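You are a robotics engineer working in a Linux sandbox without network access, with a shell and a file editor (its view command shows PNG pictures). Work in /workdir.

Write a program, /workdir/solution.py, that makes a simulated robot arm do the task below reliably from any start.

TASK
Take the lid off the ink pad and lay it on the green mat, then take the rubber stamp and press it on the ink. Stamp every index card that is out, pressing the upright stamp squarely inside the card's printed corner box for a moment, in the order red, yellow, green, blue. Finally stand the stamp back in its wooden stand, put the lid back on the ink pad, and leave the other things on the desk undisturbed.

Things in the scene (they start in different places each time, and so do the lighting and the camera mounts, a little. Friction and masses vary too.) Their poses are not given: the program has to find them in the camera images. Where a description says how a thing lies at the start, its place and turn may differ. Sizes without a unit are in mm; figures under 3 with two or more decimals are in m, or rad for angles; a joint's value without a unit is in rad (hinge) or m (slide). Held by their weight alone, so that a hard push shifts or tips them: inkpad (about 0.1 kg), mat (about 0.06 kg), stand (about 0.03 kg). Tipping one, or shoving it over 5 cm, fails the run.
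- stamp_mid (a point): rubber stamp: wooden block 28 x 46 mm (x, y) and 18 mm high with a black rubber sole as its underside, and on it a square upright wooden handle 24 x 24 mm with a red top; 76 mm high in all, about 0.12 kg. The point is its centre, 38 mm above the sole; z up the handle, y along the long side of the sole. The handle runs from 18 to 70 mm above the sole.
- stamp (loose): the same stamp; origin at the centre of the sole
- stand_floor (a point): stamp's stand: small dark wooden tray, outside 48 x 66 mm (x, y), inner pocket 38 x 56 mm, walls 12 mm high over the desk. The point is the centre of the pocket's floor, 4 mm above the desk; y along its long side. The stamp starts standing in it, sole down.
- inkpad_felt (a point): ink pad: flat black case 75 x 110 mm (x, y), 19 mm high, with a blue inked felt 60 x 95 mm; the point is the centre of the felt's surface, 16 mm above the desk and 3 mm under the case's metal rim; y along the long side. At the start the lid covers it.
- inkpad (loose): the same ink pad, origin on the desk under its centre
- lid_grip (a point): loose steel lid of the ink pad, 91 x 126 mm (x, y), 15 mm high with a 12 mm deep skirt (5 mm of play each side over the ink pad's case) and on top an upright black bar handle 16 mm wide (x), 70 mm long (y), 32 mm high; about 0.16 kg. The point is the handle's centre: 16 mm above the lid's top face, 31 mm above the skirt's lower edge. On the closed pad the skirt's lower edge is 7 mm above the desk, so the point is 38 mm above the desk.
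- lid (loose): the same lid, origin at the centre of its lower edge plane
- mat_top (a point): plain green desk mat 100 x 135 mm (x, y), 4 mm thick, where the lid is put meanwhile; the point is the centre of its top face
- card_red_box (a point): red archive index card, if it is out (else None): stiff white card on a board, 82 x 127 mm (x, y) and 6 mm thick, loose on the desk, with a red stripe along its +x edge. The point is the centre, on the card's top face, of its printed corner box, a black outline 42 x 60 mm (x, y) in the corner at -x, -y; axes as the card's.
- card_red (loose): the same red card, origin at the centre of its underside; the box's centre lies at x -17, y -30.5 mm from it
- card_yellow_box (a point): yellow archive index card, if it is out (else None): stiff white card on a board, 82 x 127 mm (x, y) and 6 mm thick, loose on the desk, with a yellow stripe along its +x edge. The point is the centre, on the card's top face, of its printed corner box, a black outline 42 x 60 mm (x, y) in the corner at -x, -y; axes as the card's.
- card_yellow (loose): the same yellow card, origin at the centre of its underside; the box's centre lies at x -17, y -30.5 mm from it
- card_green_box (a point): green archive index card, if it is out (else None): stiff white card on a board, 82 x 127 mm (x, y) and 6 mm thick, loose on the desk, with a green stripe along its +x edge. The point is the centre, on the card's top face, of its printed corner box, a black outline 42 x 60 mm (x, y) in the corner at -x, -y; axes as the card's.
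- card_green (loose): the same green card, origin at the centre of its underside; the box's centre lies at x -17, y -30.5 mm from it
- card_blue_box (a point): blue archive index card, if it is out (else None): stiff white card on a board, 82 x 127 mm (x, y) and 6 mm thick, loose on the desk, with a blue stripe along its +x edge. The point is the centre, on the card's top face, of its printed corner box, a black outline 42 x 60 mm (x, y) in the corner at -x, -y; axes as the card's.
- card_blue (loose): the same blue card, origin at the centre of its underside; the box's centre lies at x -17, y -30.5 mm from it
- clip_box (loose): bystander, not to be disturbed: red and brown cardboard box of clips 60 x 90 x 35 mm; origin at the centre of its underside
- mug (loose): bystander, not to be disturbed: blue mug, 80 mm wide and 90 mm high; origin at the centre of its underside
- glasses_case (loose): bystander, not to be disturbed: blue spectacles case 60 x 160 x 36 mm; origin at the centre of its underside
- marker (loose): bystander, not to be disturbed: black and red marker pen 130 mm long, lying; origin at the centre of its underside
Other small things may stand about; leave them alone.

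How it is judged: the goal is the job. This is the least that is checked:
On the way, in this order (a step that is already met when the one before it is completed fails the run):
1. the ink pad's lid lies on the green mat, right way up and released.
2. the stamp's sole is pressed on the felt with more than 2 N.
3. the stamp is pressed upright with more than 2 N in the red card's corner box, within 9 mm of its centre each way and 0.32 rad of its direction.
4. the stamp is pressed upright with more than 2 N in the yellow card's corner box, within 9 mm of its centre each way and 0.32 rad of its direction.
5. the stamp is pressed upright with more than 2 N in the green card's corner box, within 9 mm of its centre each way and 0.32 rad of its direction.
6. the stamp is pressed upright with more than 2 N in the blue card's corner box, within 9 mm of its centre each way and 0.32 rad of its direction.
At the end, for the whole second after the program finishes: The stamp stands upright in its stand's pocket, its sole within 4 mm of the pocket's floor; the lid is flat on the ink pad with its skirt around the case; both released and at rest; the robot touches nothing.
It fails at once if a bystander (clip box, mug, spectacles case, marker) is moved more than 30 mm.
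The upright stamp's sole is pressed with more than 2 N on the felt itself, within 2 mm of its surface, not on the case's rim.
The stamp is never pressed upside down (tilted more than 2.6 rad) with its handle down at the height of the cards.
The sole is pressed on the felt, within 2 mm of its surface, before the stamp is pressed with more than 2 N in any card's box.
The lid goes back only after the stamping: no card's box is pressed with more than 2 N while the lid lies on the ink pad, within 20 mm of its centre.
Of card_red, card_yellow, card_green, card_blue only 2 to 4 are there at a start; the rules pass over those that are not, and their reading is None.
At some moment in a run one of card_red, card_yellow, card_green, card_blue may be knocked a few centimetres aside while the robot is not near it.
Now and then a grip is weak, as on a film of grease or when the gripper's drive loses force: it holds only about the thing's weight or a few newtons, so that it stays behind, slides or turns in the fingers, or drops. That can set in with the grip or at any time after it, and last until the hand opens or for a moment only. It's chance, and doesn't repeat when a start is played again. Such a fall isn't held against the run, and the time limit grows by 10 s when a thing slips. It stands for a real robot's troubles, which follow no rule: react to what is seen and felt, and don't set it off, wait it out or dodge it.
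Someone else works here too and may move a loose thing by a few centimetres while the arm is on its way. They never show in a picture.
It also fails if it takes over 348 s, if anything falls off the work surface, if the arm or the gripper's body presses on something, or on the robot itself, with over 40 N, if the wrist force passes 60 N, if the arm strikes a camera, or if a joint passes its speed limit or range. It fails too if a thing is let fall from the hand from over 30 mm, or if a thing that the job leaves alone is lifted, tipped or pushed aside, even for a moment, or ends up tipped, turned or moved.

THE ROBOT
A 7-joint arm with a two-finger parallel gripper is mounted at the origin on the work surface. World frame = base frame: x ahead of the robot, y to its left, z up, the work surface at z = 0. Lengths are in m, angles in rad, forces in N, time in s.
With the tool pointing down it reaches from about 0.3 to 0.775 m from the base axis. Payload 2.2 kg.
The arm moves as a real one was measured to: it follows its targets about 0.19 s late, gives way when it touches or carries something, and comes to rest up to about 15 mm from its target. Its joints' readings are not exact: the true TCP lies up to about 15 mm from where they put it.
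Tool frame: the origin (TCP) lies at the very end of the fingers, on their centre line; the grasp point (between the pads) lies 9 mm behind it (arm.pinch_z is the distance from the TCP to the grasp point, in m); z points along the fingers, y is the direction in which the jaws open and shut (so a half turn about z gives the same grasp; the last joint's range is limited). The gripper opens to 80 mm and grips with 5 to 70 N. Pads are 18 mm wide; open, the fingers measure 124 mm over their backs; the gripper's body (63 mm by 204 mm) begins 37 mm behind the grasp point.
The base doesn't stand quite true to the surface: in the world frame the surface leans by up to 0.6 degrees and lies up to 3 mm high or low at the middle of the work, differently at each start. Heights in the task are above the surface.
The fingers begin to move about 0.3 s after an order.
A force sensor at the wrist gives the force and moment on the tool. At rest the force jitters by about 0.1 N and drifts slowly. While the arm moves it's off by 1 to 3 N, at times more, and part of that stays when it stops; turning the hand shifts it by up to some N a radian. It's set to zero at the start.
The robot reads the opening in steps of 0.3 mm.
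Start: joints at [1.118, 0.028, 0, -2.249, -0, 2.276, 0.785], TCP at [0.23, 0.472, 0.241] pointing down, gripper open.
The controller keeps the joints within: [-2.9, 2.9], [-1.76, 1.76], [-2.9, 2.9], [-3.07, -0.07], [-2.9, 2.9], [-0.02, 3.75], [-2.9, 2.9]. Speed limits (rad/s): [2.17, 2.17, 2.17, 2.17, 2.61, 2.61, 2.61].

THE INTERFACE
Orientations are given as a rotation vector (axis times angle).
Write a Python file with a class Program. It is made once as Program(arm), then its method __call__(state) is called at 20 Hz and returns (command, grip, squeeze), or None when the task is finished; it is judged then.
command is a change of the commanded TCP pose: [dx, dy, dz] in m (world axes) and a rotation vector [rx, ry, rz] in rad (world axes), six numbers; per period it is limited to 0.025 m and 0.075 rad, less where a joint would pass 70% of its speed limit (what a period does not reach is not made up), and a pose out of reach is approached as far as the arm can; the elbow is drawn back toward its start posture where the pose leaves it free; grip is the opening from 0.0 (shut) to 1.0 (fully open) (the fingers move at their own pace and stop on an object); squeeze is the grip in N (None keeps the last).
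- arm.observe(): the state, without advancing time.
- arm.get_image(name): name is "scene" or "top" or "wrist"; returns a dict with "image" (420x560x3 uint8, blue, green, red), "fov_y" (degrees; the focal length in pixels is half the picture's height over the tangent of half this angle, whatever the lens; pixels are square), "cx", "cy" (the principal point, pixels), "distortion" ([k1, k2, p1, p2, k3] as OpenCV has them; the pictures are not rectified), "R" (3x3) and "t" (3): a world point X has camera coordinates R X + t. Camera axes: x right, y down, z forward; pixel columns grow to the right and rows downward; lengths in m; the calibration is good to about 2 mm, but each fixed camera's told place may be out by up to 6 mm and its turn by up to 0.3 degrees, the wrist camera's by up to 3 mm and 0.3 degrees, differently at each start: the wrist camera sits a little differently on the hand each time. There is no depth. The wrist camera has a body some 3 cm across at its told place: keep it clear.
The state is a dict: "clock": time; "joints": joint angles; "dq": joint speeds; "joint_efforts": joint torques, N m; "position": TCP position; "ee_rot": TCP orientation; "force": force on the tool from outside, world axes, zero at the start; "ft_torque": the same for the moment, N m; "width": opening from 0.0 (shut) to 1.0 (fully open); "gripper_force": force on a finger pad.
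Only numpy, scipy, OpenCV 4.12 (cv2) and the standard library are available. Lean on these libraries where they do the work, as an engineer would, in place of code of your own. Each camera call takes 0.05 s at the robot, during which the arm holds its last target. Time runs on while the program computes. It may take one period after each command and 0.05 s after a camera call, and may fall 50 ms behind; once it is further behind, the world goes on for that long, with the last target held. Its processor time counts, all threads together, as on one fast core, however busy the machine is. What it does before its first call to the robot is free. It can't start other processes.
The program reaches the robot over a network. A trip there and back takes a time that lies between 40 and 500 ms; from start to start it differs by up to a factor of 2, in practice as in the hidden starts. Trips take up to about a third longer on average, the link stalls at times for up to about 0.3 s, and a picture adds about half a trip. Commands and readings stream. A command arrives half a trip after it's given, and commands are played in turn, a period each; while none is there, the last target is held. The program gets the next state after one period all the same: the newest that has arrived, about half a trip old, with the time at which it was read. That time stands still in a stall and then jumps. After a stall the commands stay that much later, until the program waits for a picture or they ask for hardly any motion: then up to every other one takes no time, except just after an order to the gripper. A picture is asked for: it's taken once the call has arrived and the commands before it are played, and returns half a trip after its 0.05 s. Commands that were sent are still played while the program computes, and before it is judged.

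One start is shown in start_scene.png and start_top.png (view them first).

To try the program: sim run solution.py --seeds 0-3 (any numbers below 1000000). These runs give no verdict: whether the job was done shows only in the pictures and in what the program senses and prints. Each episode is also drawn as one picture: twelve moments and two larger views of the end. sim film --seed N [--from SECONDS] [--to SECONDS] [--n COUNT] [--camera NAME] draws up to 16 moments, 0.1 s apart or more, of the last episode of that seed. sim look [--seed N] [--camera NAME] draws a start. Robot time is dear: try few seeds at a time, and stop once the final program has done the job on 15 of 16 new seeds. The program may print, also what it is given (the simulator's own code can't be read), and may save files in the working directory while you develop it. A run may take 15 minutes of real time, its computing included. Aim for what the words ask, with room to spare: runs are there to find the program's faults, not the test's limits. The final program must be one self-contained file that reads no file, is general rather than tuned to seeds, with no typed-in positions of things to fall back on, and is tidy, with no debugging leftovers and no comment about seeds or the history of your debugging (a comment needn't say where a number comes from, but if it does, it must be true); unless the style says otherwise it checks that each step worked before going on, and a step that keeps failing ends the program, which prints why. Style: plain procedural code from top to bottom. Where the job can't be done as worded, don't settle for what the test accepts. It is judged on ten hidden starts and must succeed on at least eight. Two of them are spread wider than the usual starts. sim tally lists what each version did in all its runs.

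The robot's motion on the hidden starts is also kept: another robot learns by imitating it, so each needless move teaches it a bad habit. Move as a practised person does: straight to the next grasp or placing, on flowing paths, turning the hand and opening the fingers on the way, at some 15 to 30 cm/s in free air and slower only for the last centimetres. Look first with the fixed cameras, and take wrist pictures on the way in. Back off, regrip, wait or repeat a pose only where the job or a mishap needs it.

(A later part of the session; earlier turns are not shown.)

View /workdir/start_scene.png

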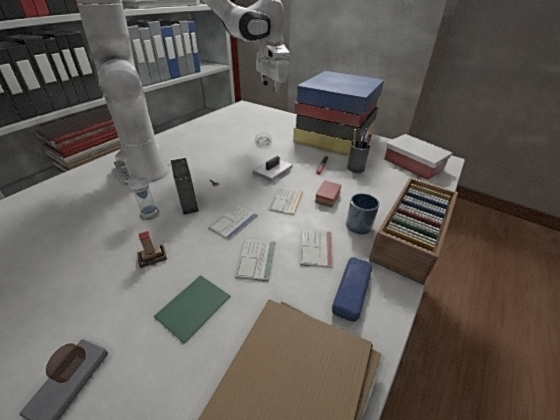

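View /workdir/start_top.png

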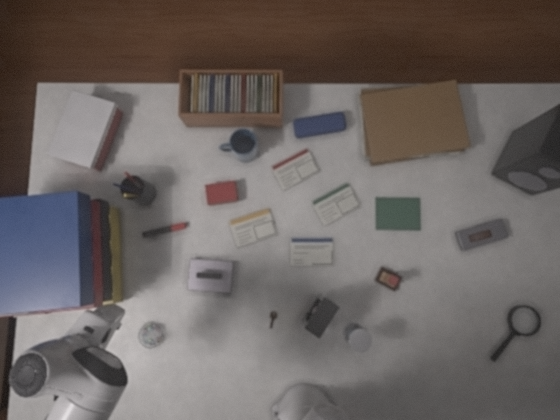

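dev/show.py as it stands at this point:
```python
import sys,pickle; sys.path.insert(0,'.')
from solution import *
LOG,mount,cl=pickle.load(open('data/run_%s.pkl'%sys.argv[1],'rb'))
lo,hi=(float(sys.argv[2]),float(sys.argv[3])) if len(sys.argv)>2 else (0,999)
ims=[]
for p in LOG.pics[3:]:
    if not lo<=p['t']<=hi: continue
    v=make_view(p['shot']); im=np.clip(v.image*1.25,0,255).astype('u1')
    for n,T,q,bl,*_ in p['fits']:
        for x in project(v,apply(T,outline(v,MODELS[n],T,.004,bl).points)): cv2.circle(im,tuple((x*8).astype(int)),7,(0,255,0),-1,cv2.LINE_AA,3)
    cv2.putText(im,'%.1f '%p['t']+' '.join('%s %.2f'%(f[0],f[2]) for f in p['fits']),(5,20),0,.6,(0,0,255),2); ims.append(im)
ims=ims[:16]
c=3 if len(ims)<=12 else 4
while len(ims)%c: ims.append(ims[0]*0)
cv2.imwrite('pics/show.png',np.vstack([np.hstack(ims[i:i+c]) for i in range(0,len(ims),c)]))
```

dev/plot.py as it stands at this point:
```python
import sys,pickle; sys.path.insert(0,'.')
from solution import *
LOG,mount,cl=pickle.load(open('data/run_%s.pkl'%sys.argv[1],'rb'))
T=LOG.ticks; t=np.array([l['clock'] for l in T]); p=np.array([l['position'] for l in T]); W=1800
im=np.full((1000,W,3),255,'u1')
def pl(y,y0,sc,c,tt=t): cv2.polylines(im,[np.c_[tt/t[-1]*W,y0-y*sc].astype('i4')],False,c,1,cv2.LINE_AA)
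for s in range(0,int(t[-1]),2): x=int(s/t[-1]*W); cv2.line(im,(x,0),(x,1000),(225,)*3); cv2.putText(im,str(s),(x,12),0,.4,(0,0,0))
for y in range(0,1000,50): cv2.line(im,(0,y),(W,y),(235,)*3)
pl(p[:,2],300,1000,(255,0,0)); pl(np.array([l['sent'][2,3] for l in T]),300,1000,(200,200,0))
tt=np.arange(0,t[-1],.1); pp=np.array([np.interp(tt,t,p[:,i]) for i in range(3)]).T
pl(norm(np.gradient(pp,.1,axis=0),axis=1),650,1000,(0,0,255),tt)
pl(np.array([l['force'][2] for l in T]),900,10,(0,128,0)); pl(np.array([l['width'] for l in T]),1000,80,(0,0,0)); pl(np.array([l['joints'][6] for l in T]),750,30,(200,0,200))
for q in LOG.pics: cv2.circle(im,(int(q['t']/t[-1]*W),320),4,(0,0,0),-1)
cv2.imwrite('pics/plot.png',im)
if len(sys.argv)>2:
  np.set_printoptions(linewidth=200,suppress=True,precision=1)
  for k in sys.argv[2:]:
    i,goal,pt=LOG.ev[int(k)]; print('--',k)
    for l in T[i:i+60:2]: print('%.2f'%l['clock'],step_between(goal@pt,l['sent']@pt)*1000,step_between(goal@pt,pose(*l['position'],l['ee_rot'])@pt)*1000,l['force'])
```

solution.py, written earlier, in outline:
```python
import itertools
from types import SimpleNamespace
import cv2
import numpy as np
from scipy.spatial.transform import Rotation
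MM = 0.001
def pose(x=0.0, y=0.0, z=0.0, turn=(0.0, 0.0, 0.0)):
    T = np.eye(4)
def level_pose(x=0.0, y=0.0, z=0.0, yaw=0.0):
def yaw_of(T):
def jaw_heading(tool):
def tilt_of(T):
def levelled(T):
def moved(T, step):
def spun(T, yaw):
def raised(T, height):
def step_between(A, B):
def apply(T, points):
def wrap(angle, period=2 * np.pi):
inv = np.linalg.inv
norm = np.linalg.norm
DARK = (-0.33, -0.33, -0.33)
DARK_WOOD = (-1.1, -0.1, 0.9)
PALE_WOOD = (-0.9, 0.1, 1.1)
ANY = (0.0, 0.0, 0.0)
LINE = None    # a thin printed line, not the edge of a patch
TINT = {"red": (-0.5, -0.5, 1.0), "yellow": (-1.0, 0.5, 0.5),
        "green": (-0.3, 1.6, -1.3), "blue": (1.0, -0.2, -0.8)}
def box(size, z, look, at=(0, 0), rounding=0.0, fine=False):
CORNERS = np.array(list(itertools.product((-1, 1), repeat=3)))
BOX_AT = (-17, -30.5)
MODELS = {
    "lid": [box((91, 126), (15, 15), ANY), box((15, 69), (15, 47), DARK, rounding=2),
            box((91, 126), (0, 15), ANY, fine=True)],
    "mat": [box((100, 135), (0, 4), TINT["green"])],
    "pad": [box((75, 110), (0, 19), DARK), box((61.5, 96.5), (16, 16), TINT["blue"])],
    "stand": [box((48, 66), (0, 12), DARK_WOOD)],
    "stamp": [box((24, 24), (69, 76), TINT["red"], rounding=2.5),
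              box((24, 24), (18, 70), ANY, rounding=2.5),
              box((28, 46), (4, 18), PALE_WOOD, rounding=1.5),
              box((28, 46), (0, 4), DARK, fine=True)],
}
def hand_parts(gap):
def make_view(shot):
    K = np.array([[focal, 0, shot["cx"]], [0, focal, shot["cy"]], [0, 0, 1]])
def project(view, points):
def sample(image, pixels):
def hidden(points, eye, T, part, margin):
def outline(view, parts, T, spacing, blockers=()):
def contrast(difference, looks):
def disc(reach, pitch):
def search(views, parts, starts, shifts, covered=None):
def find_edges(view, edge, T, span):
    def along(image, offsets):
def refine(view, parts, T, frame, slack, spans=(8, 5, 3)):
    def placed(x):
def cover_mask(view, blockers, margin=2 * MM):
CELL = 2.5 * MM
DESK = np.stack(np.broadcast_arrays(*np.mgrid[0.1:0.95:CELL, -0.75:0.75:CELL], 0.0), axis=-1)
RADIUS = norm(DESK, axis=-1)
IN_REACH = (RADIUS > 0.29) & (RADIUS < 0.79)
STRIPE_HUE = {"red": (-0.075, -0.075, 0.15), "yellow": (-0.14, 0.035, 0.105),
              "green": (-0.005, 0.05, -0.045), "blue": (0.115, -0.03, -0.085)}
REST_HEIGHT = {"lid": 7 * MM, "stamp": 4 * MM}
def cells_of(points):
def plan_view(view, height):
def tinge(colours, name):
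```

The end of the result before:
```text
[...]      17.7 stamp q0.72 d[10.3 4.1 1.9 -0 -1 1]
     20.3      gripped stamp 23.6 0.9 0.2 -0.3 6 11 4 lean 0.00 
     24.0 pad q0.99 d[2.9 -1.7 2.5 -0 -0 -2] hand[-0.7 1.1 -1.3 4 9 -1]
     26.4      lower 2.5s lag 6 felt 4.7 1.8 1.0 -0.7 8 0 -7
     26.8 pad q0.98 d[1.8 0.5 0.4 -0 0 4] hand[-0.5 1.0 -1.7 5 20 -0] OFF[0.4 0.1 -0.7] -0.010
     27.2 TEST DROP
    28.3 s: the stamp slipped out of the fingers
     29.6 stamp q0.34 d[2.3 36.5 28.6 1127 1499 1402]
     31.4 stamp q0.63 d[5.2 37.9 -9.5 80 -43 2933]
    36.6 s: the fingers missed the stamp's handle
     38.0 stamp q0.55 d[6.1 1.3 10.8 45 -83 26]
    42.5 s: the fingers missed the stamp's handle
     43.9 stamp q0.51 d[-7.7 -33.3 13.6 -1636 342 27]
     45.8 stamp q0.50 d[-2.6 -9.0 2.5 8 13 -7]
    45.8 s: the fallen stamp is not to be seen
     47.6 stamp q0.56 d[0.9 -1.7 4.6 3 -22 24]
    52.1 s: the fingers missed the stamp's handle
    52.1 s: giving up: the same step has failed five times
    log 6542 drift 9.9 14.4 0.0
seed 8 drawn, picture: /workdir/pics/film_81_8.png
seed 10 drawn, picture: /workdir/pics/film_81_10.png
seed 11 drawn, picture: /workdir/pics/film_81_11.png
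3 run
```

```bash
cd /workdir && python3 dev/show.py 9700 30 50; cp pics/show.png pics/a.png; python3 dev/show.py 3720 30 50; cp pics/show.png pics/b.png; python3 dev/show.py 6542 28 48;  python3 dev/plot.py 3720 0
```

View /workdir/pics/a.png

View /workdir/pics/b.png

View /workdir/pics/show.png

```text
-- 0
3.50 [ 0.3 33.9 44.6  2.   0.9 -7.8] [-18.6  35.   56.5  25.2  -9.1 -28.7] [ 0.4 -0.7 -0.2]
4.05 [ 0.2 29.8 40.5  1.7  0.8 -5.8] [ -0.   31.6  44.    9.4  -9.1 -13.2] [ 0.2 -0.2 -0.1]
4.14 [ 0.2 22.1 37.1  1.2  0.6 -3. ] [  0.2  31.7  44.2   9.4  -9.3 -13.2] [ 0.2 -0.1 -0.1]
4.26 [ 0.1 13.4 34.5  0.7  0.3 -0.2] [  0.2  31.6  44.2   9.2  -9.4 -13. ] [-0.  -0.3  0.1]
4.35 [ 0.   6.1 32.5  0.3  0.1  2.1] [  0.2  31.2  43.7   7.5  -9.  -12.1] [-0.1  0.2  0. ]
4.46 [ 0.   2.  31.   0.   0.   3.7] [  0.1  28.3  41.1   2.5  -6.  -11.4] [-0.2 -0.4  0.1]
4.57 [ 0.1  1.5 29.8 -0.   0.   4.7] [ -0.   21.5  37.9  -3.7   0.1 -11.3] [-0.8 -0.3 -0.1]
4.66 [-0.2  1.5 28.9 -0.  -0.   5.8] [  1.4  14.2  35.8  -5.2   0.6 -10.5] [-0.4 -0.3 -0.1]
4.76 [-0.8  1.5 28.2 -0.  -0.   6.9] [ 3.4  6.3 33.6 -5.2 -0.3 -9.8] [-0.2 -0.2 -0.2]
4.80 [-1.2  1.5 27.7 -0.   0.   7.5] [ 4.   3.5 32.8 -5.2 -0.5 -9.7] [-0.2 -0.7  0.1]
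4.80 [-1.2  1.5 27.3 -0.   0.   7.5] [ 4.   3.5 32.8 -5.2 -0.5 -9.7] [-0.2 -0.7  0.1]
5.07 [-1.6  1.7 26.   0.   0.   8.1] [ 3.6 -1.4 29.5 -6.6  1.1 -6.2] [-0.  -0.5 -0.3]
5.12 [-2.1  1.9 21.3 -0.   0.   8.8] [ 3.2 -0.8 29.1 -6.3  1.7 -4.8] [-0.6 -0.1 -0.4]
5.26 [-2.5  1.9 16.3 -0.   0.   9.1] [ 2.7  0.  28.7 -6.   2.3 -2.9] [-0.2 -0.2 -0.2]
5.34 [-2.8  1.9 11.3 -0.   0.   9.2] [ 2.7  0.2 28.6 -6.2  1.9 -1.9] [ 0.  -0.2 -0.1]
5.47 [-3.1  1.8  6.3 -0.   0.   9. ] [ 2.4  0.3 28.2 -6.7  1.8 -0.3] [-0.1 -0.2 -0.1]
5.53 [-3.3  1.7  1.3 -0.   0.   8.8] [ 2.2  0.4 27.9 -7.   2.1  0.5] [-0.1 -0.2 -0.1]
5.54 [-3.5  1.7 -1.2 -0.   0.   8.7] [ 2.2  0.4 27.8 -7.   2.1  0.6] [-0.1 -0.2  0.1]
5.76 [-3.5  1.7 -1.2 -0.   0.   8.7] [-1.5  0.1 22.6 -7.   7.5  4.3] [-0.5 -0.2 -0.1]
5.87 [-3.5  1.7 -1.2 -0.   0.   8.7] [-3.7 -0.4 16.9 -6.9 10.9  6.2] [ 0.1  0.  -0.5]
5.95 [-3.5  1.7 -1.2 -0.   0.   8.7] [-4.8 -0.9 12.  -6.8 12.9  7.5] [ 0.1 -0.1 -0.1]
6.05 [-3.5  1.7 -1.2 -0.   0.   8.7] [-5.5 -1.3  6.1 -6.7 14.5  8.9] [-0.   0.1 -0.1]
6.15 [-3.5  1.7 -1.2 -0.   0.   8.7] [-6.1 -1.7  0.6 -6.4 15.5 10.1] [-0.1 -0.8 -0.3]
6.26 [-3.5  1.7 -1.2 -0.   0.   8.7] [-6.7 -2.  -3.3 -6.3 16.7 10.2] [-0.3 -0.2 -0.6]
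6.35 [-3.5  1.7 -1.2 -0.   0.   8.7] [-6.9 -2.  -4.3 -6.3 17.1 10. ] [-0.2  0.  -0.3]
6.44 [-3.5  1.7 -1.2 -0.   0.   8.7] [-6.8 -1.9 -4.3 -6.1 16.8 10. ] [-0.3 -0.1 -0.2]
6.56 [-3.5  1.7 -1.2 -0.   0.   8.7] [-6.8 -1.8 -4.4 -6.  16.6  9.9] [-0.2 -0.1  0.3]
6.65 [-3.5  1.7 -1.2 -0.   0.   8.7] [-6.8 -1.8 -4.4 -6.  16.6  9.9] [-0.3 -0.1 -0. ]
6.76 [-3.5  1.7 -1.2 -0.   0.   8.7] [-6.6 -1.9 -4.5 -6.  15.9 10. ] [ 0.6 -0.3 -0.4]
6.87 [-3.5  1.7 -0.3 -0.   0.   8.7] [-6.3 -1.9 -4.2 -6.  14.5 10. ] [-0.3 -0.4  0.4]
```

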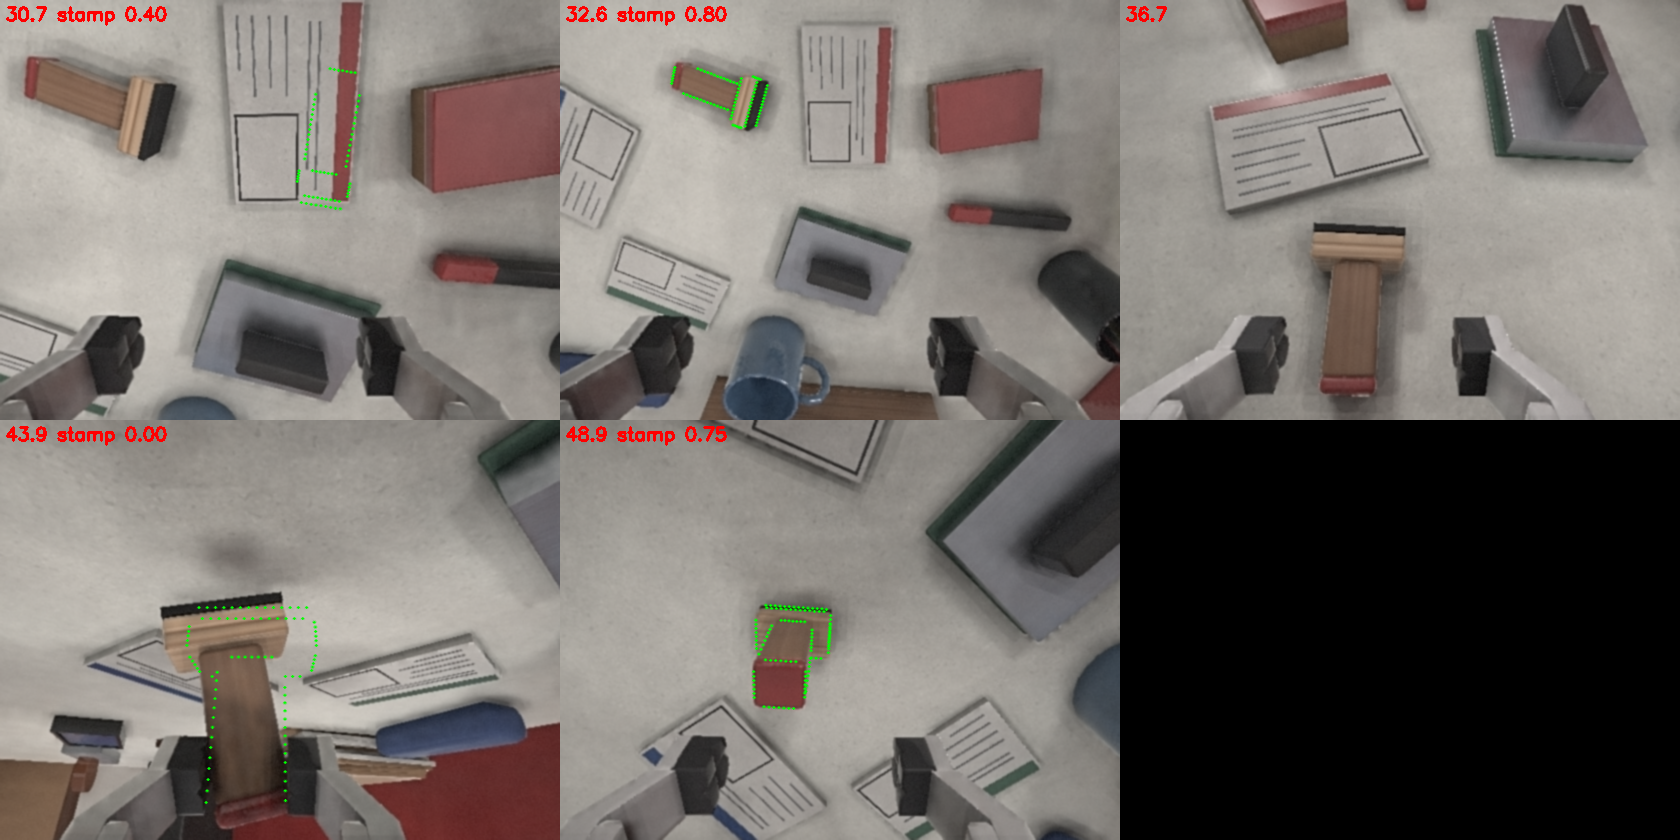

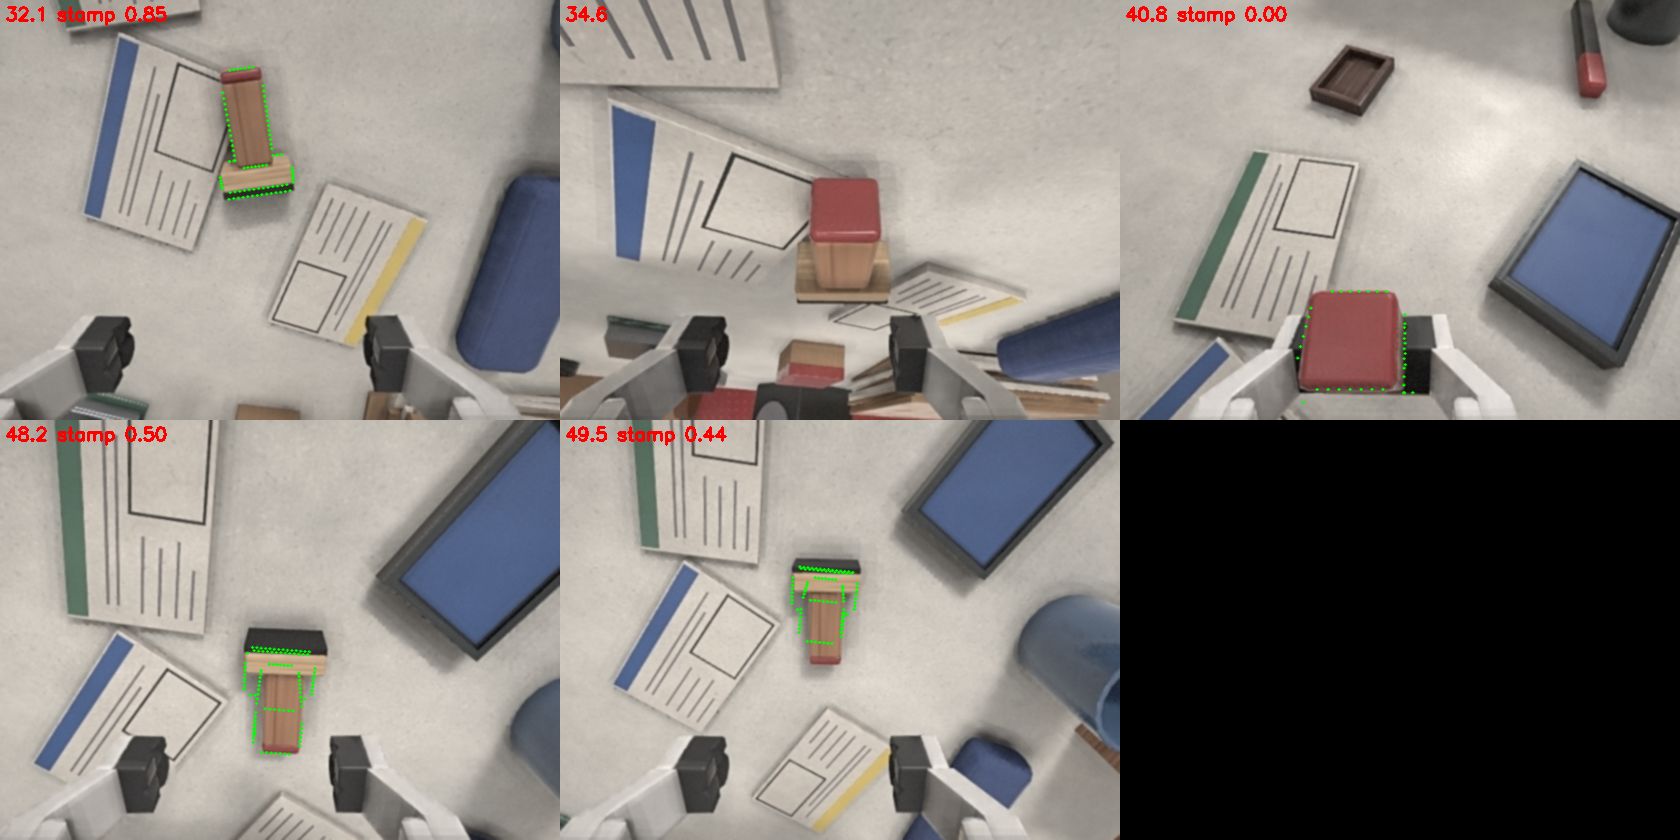

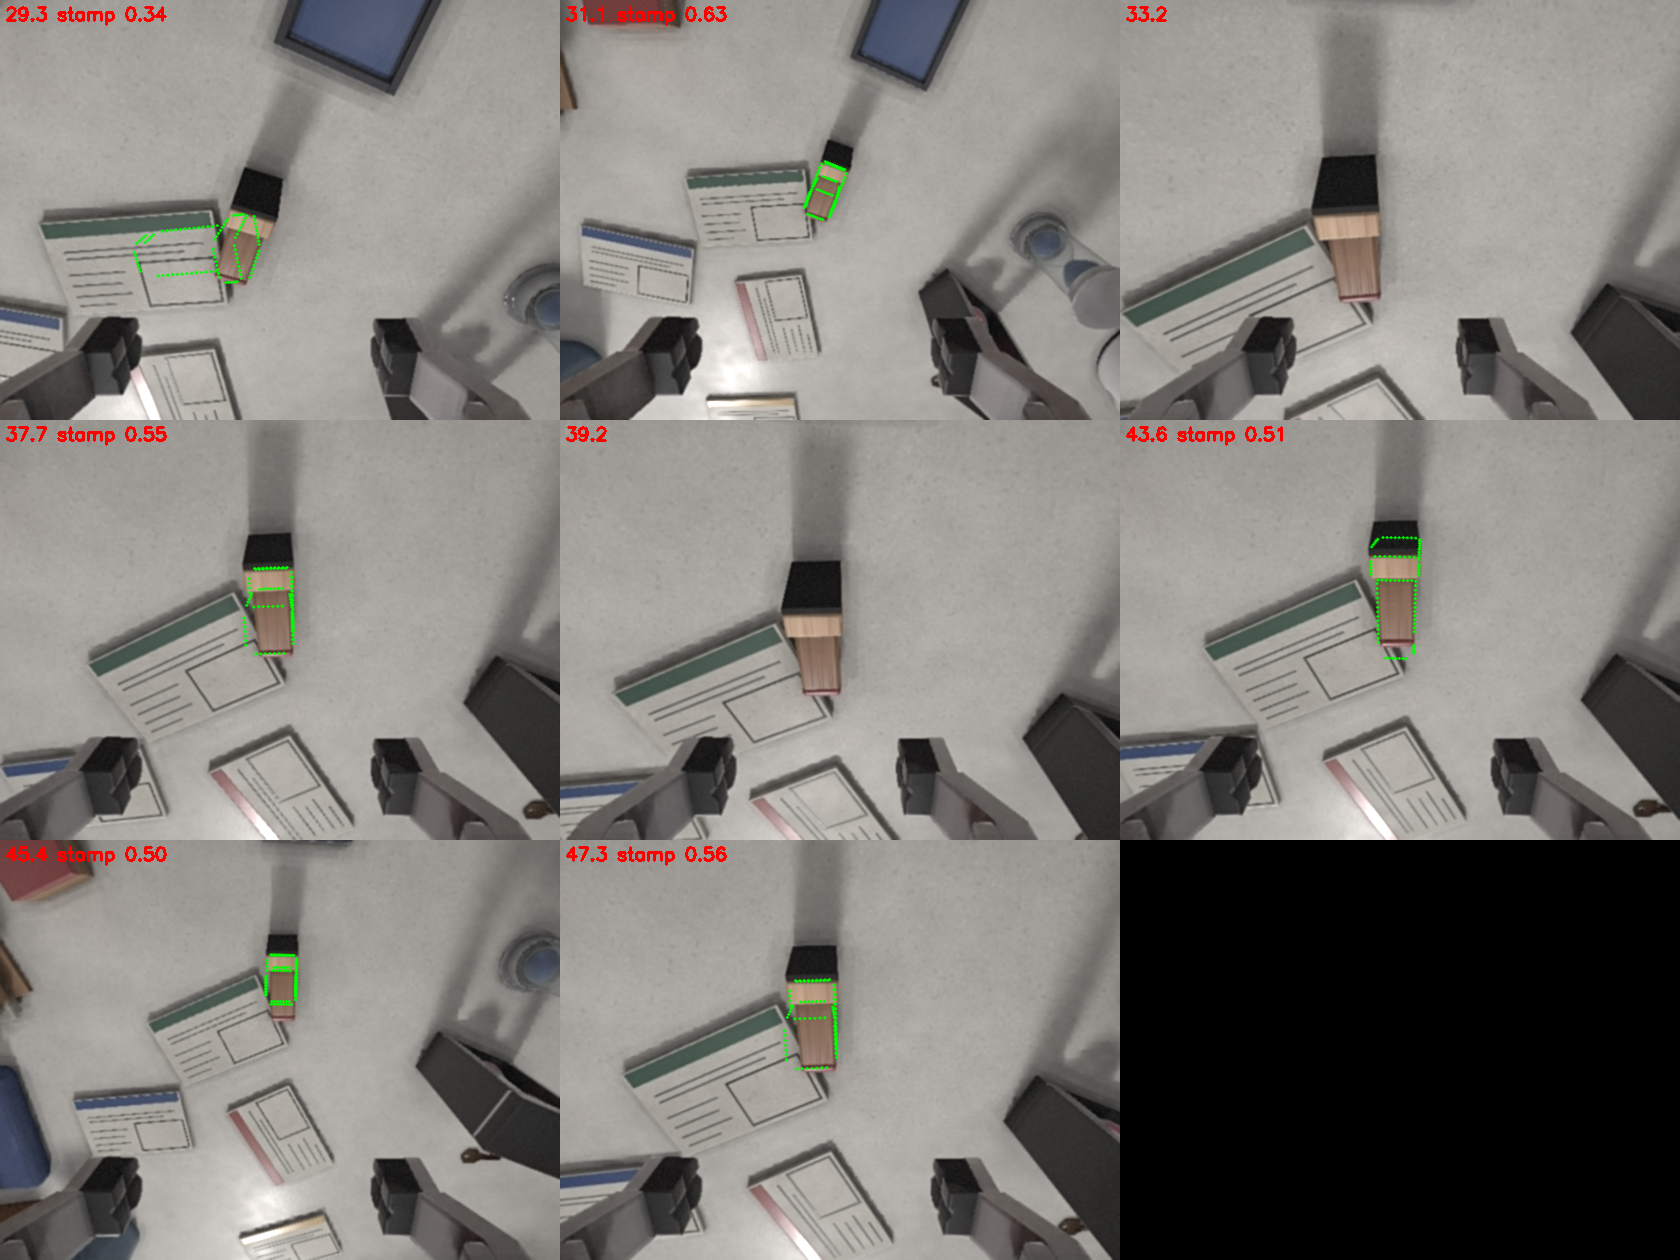

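```bash
cd /workdir && sim film --seed 10 --from 41 --to 47 --n 16; cat > dev/ly.py <<'E'
import sys,pickle,time; sys.path.insert(0,'.')
from solution import *
np.set_printoptions(linewidth=220,suppress=True,precision=2)
for key in ('3720','6542','8490'):
  LOG,mount,cl=pickle.load(open('data/run_%s.pkl'%key,'rb')); T=LOG.pics[3]['fits'][0][1]
  robot.arm=SimpleNamespace(pinch_z=.0088); robot.held=None; desk.things={}; desk.clutter=cl; desk.offset=np.zeros(3); robot.state=LOG.ticks[2]; robot.sent=[tool_pose()]
  for turns in (1,3):
    for lean in (0,-.3,.3):
      g=T@grasp_pose('lid',turns,lean); print(key,turns,lean,np.array([clearance(obstacle_heights(m),g,BODY_POINTS) for m in (0,.006,.012)])*1000,np.array(turn_to(g)),g[:2,3])
E
python3 dev/ly.py
```

View /workdir/pics/film_81_10.png

```text
picture: /workdir/pics/part_2_10.png
3720 1 0 [ -9.65  -9.65 -19.65] [0.28 0.  ] [0.64 0.2 ]
3720 1 -0.3 [78.98  7.98 -2.02] [0.28 0.  ] [0.64 0.19]
3720 1 0.3 [-20.6 -20.6 -30.6] [0.28 0.01] [0.64 0.2 ]
3720 3 0 [ -9.65  -9.65 -19.65] [-2.86  0.  ] [0.64 0.2 ]
3720 3 -0.3 [-20.6 -20.6 -30.6] [-2.86  0.  ] [0.64 0.2 ]
3720 3 0.3 [78.98  7.98 -2.02] [-2.86  0.22] [0.64 0.19]
6542 1 0 [80.21 80.21 80.21] [-6.05  2.07] [ 0.4  -0.34]
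6542 1 -0.3 [69.22 69.22 69.22] [0.24 1.26] [ 0.39 -0.34]
6542 1 0.3 [69.41 69.41 69.41] [-6.05  1.82] [ 0.4  -0.33]
6542 3 0 [80.21 80.21 80.21] [-2.91  0.26] [ 0.4  -0.34]
6542 3 -0.3 [69.41 69.41 69.41] [-2.91  0.17] [ 0.4  -0.33]
6542 3 0.3 [69.22 69.22 69.22] [-2.91  0.34] [ 0.39 -0.34]
8490 1 0 [82.86 82.86 82.86] [-5.95  1.99] [ 0.4  -0.33]
8490 1 -0.3 [71.87 71.87 71.87] [0.33 1.05] [ 0.4  -0.33]
8490 1 0.3 [72.01 72.01 72.01] [-5.95  1.76] [ 0.4  -0.32]
8490 3 0 [82.86 82.86 82.86] [-2.81  0.25] [ 0.4  -0.33]
8490 3 -0.3 [72.01 72.01 72.01] [-2.81  0.16] [ 0.4  -0.32]
8490 3 0.3 [71.87 71.87 71.87] [-2.81  0.34] [ 0.4  -0.33]
```

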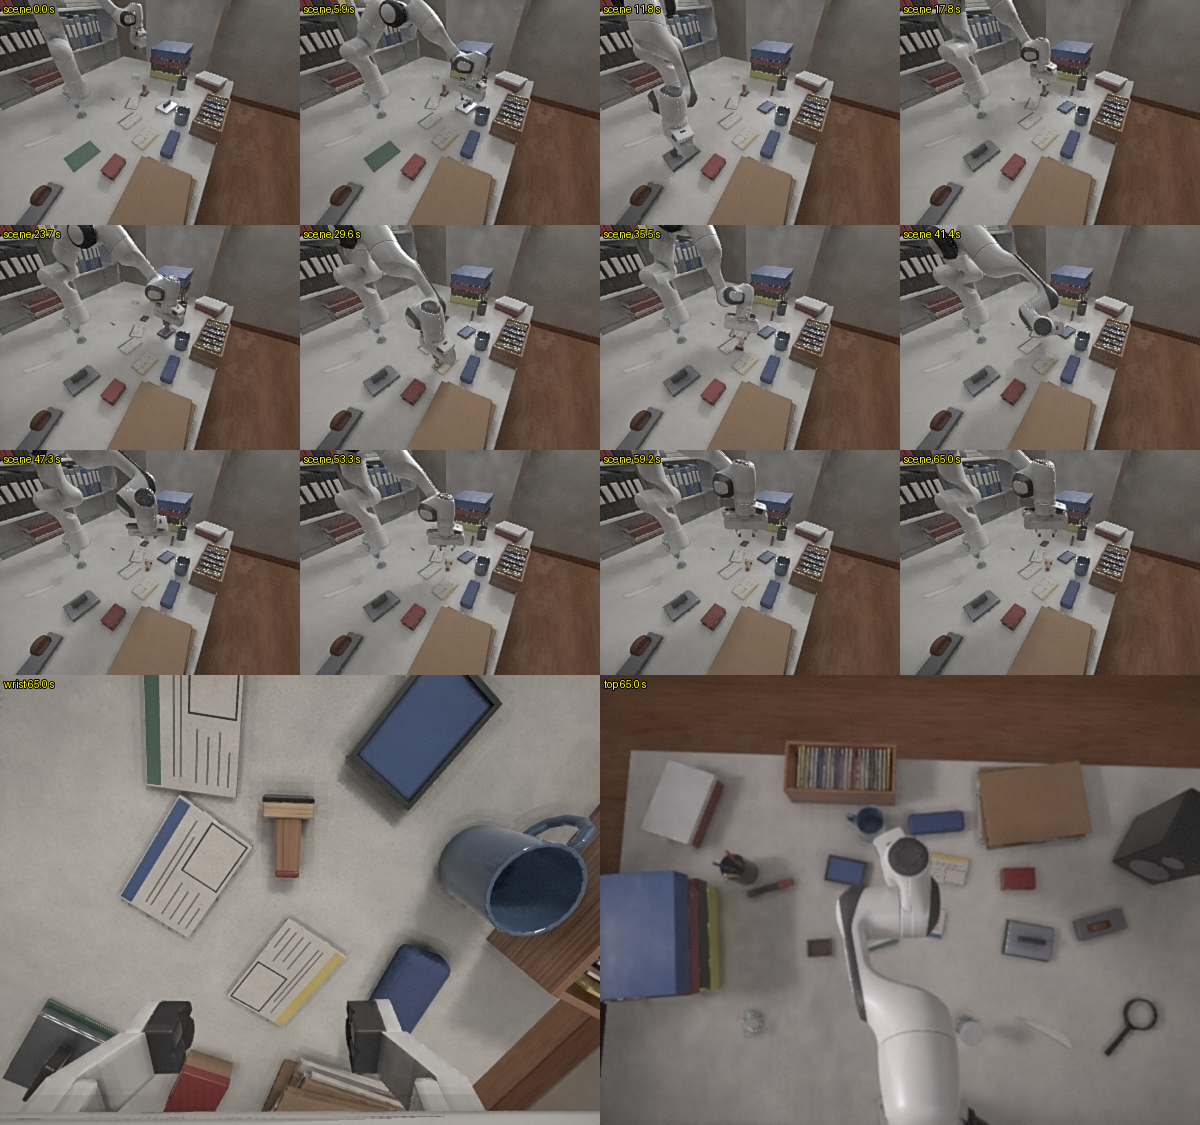

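```bash
cd /workdir && sim film --seed 10 --from 41 --to 47 --n 12 --camera wrist; python3 - <<'E'
import sys,pickle; sys.path.insert(0,'/workdir')
from solution import *
np.set_printoptions(linewidth=220,suppress=True,precision=2)
LOG,mount,cl=pickle.load(open('/workdir/data/run_3720.pkl','rb'))
f=[p for p in LOG.pics if abs(p['t']-40.8)<.2][0]['fits'][0]; print(f[1]); print(step_between(inv(f[4][1]),f[4][0]))
for l in LOG.ticks[::3]:
    if 42.5<l['clock']<46.5: print('%.2f'%l['clock'],l['position']*1000,l['force'],l['width']*80)
E
```

View /workdir/pics/part_3_10.png

```text
picture: /workdir/pics/part_3_10.png
[[-0.46 -0.86 -0.21  0.57]
 [ 0.77 -0.5   0.39  0.04]
 [-0.44  0.01  0.9   0.05]
 [ 0.    0.    0.    1.  ]]
[ 0. -0.  0. -0. -0.  0.]
42.62 [544.92  99.94  60.58] [-0.04 -0.21 -1.59] 24.137142857142862
42.76 [546.76 100.5   60.52] [-0.52 -0.06 -1.14] 24.137142857142862
42.92 [547.73 100.58  59.04] [-0.29 -0.43 -1.23] 24.137142857142862
43.08 [547.58 100.84  55.64] [-0.33 -0.1  -1.06] 24.137142857142862
43.22 [547.23 101.14  52.71] [-0.07  0.15 -1.71] 24.137142857142862
43.38 [546.67 101.2   49.  ] [-0.22 -0.28 -1.29] 24.137142857142862
43.52 [546.26 100.98  46.01] [ 0.04 -0.27 -0.8 ] 24.137142857142862
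43.67 [546.88 100.58  45.36] [-1.01 -0.73  1.41] 24.137142857142862
43.83 [546.83 100.54  45.31] [-0.86 -0.71  1.88] 24.137142857142862
43.97 [546.82 100.57  45.25] [-0.74 -0.73  2.44] 24.137142857142862
44.12 [546.88 100.56  45.13] [-1.01 -1.22  3.11] 24.137142857142862
44.27 [546.88 100.54  45.11] [-1.08 -0.92  3.42] 24.137142857142862
44.41 [547.03 100.59  45.21] [-0.24 -0.3   0.78] 25.394285714285715
44.58 [546.87 100.34  43.05] [-0.28 -0.26  0.15] 39.72571428571429
44.72 [546.56 100.32  41.36] [-0.35 -0.53  0.14] 53.30285714285714
44.88 [546.98 100.61  41.71] [ 0.22 -0.55 -0.26] 55.81714285714287
45.02 [549.32 102.6   47.27] [-0.23 -0.39 -1.07] 56.06857142857143
45.17 [552.24 103.57  66.39] [-0.79  0.32 -0.7 ] 56.06857142857143
45.32 [554.52 102.95  95.36] [-0.25  0.02 -0.26] 56.06857142857143
45.48 [556.09 101.99 131.78] [ 0.08 -0.06  0.42] 56.06857142857143
45.62 [555.86 101.48 160.94] [0.23 0.16 0.78] 56.06857142857143
45.77 [554.58 101.19 183.99] [-0.25  0.14  1.01] 56.06857142857143
45.93 [553.03 100.59 194.11] [-0.28 -0.15  0.7 ] 56.06857142857143
46.08 [553.89 100.59 195.75] [-0.23 -0.4   0.13] 56.06857142857143
46.21 [555.38  99.28 193.71] [-0.19 -0.78 -0.34] 56.06857142857143
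46.38 [557.09  98.4  192.6 ] [-0.   -0.03  0.46] 56.06857142857143
```

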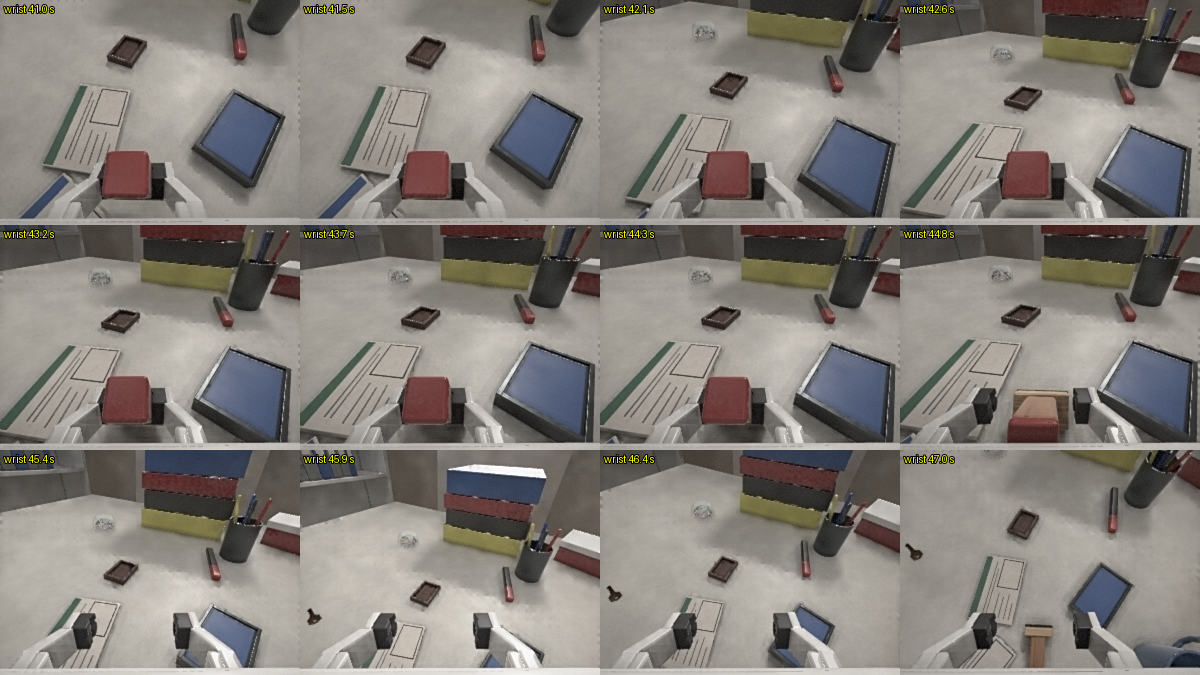

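```bash
cd /workdir && mkdir -p data/drop && cp data/run_{9700,3720,6542,3808,8490,3079}.pkl data/drop/ && cat > dev/lying.py <<'E'
import sys,pickle,time; sys.path.insert(0,'.')
from solution import *
np.set_printoptions(linewidth=220,suppress=True,precision=2)
FR=[('9700',(30.7,32.6,36.7,48.9)),('3720',(32.1,34.6,48.2,49.5,50.8,56.6)),('6542',(29.3,31.1,33.2,37.7,43.6,45.4,47.3)),('3808',(26.8,)),('8490',(33.3,)),('3079',(43.8,))]
def run(fn):
  ims=[]
  for key,ts in FR:
    LOG,mount,cl=pickle.load(open('data/drop/run_%s.pkl'%key,'rb')); z=np.median([f[1][2,3] for p in LOG.pics for f in p['fits'] if f[0] in TINT or f[0]=='pad'])
    for t in ts:
        p=min(LOG.pics,key=lambda p:abs(p['t']-t)); v=make_view(p['shot']); v.tool=v.pose@inv(mount); v.blockers=[(v.tool,hand_parts(70))]
        d=v.pose[:3,2]; c=v.pose[:3,3]+d*(z-v.pose[2,3])/d[2]; t0=time.time(); desk.offset=np.array([0,0,z])
        T,q=fn(v,c[0],c[1]); im=np.clip(v.image*1.25,0,255).astype('u1')
        for x in project(v,apply(T,outline(v,MODELS['stamp'],T,.004,v.blockers).points)): cv2.circle(im,tuple((x*8).astype(int)),7,(0,255,0),-1,cv2.LINE_AA,3)
        cv2.putText(im,'%s %.1f q%.2f tilt %.2f z%.0f %.1fs'%(key,t,q,np.arccos(T[2,2]),(T[2,3]-z)*1000,time.time()-t0),(5,20),0,.6,(0,0,255),2); ims.append(im[:380,:480])
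  cv2.imwrite('pics/show.png',np.vstack([np.hstack(ims[i:i+4]) for i in range(0,len(ims),4)]))
def f1(view,x,y):
    parts=MODELS['stamp']
    parts = [parts[0], box((24, 24), (18, 70), PALE_WOOD, rounding=2.5), parts[2], box((28, 46), (0, 4), DARK)]
    rests=[(np.eye(4), np.pi),(pose(-38 * MM, 0, 14 * MM, (0, 1.6, 0)), 2 * np.pi),(pose(-38 * MM, 0, 23 * MM, (0, 1.75, 0)) @ level_pose(yaw=np.pi / 2), 2 * np.pi)]
    return max((best_fit(view,parts,[level_pose(x, y, desk.offset[2] + 4 * MM, yaw) @ rest for yaw in np.arange(0, circle, 0.13)],.14,TUMBLED,keep=4) for rest,circle in rests),key=lambda f:f[1])
if __name__=='__main__': run(f1)
E
python3 dev/lying.py
```

View /workdir/pics/show.png

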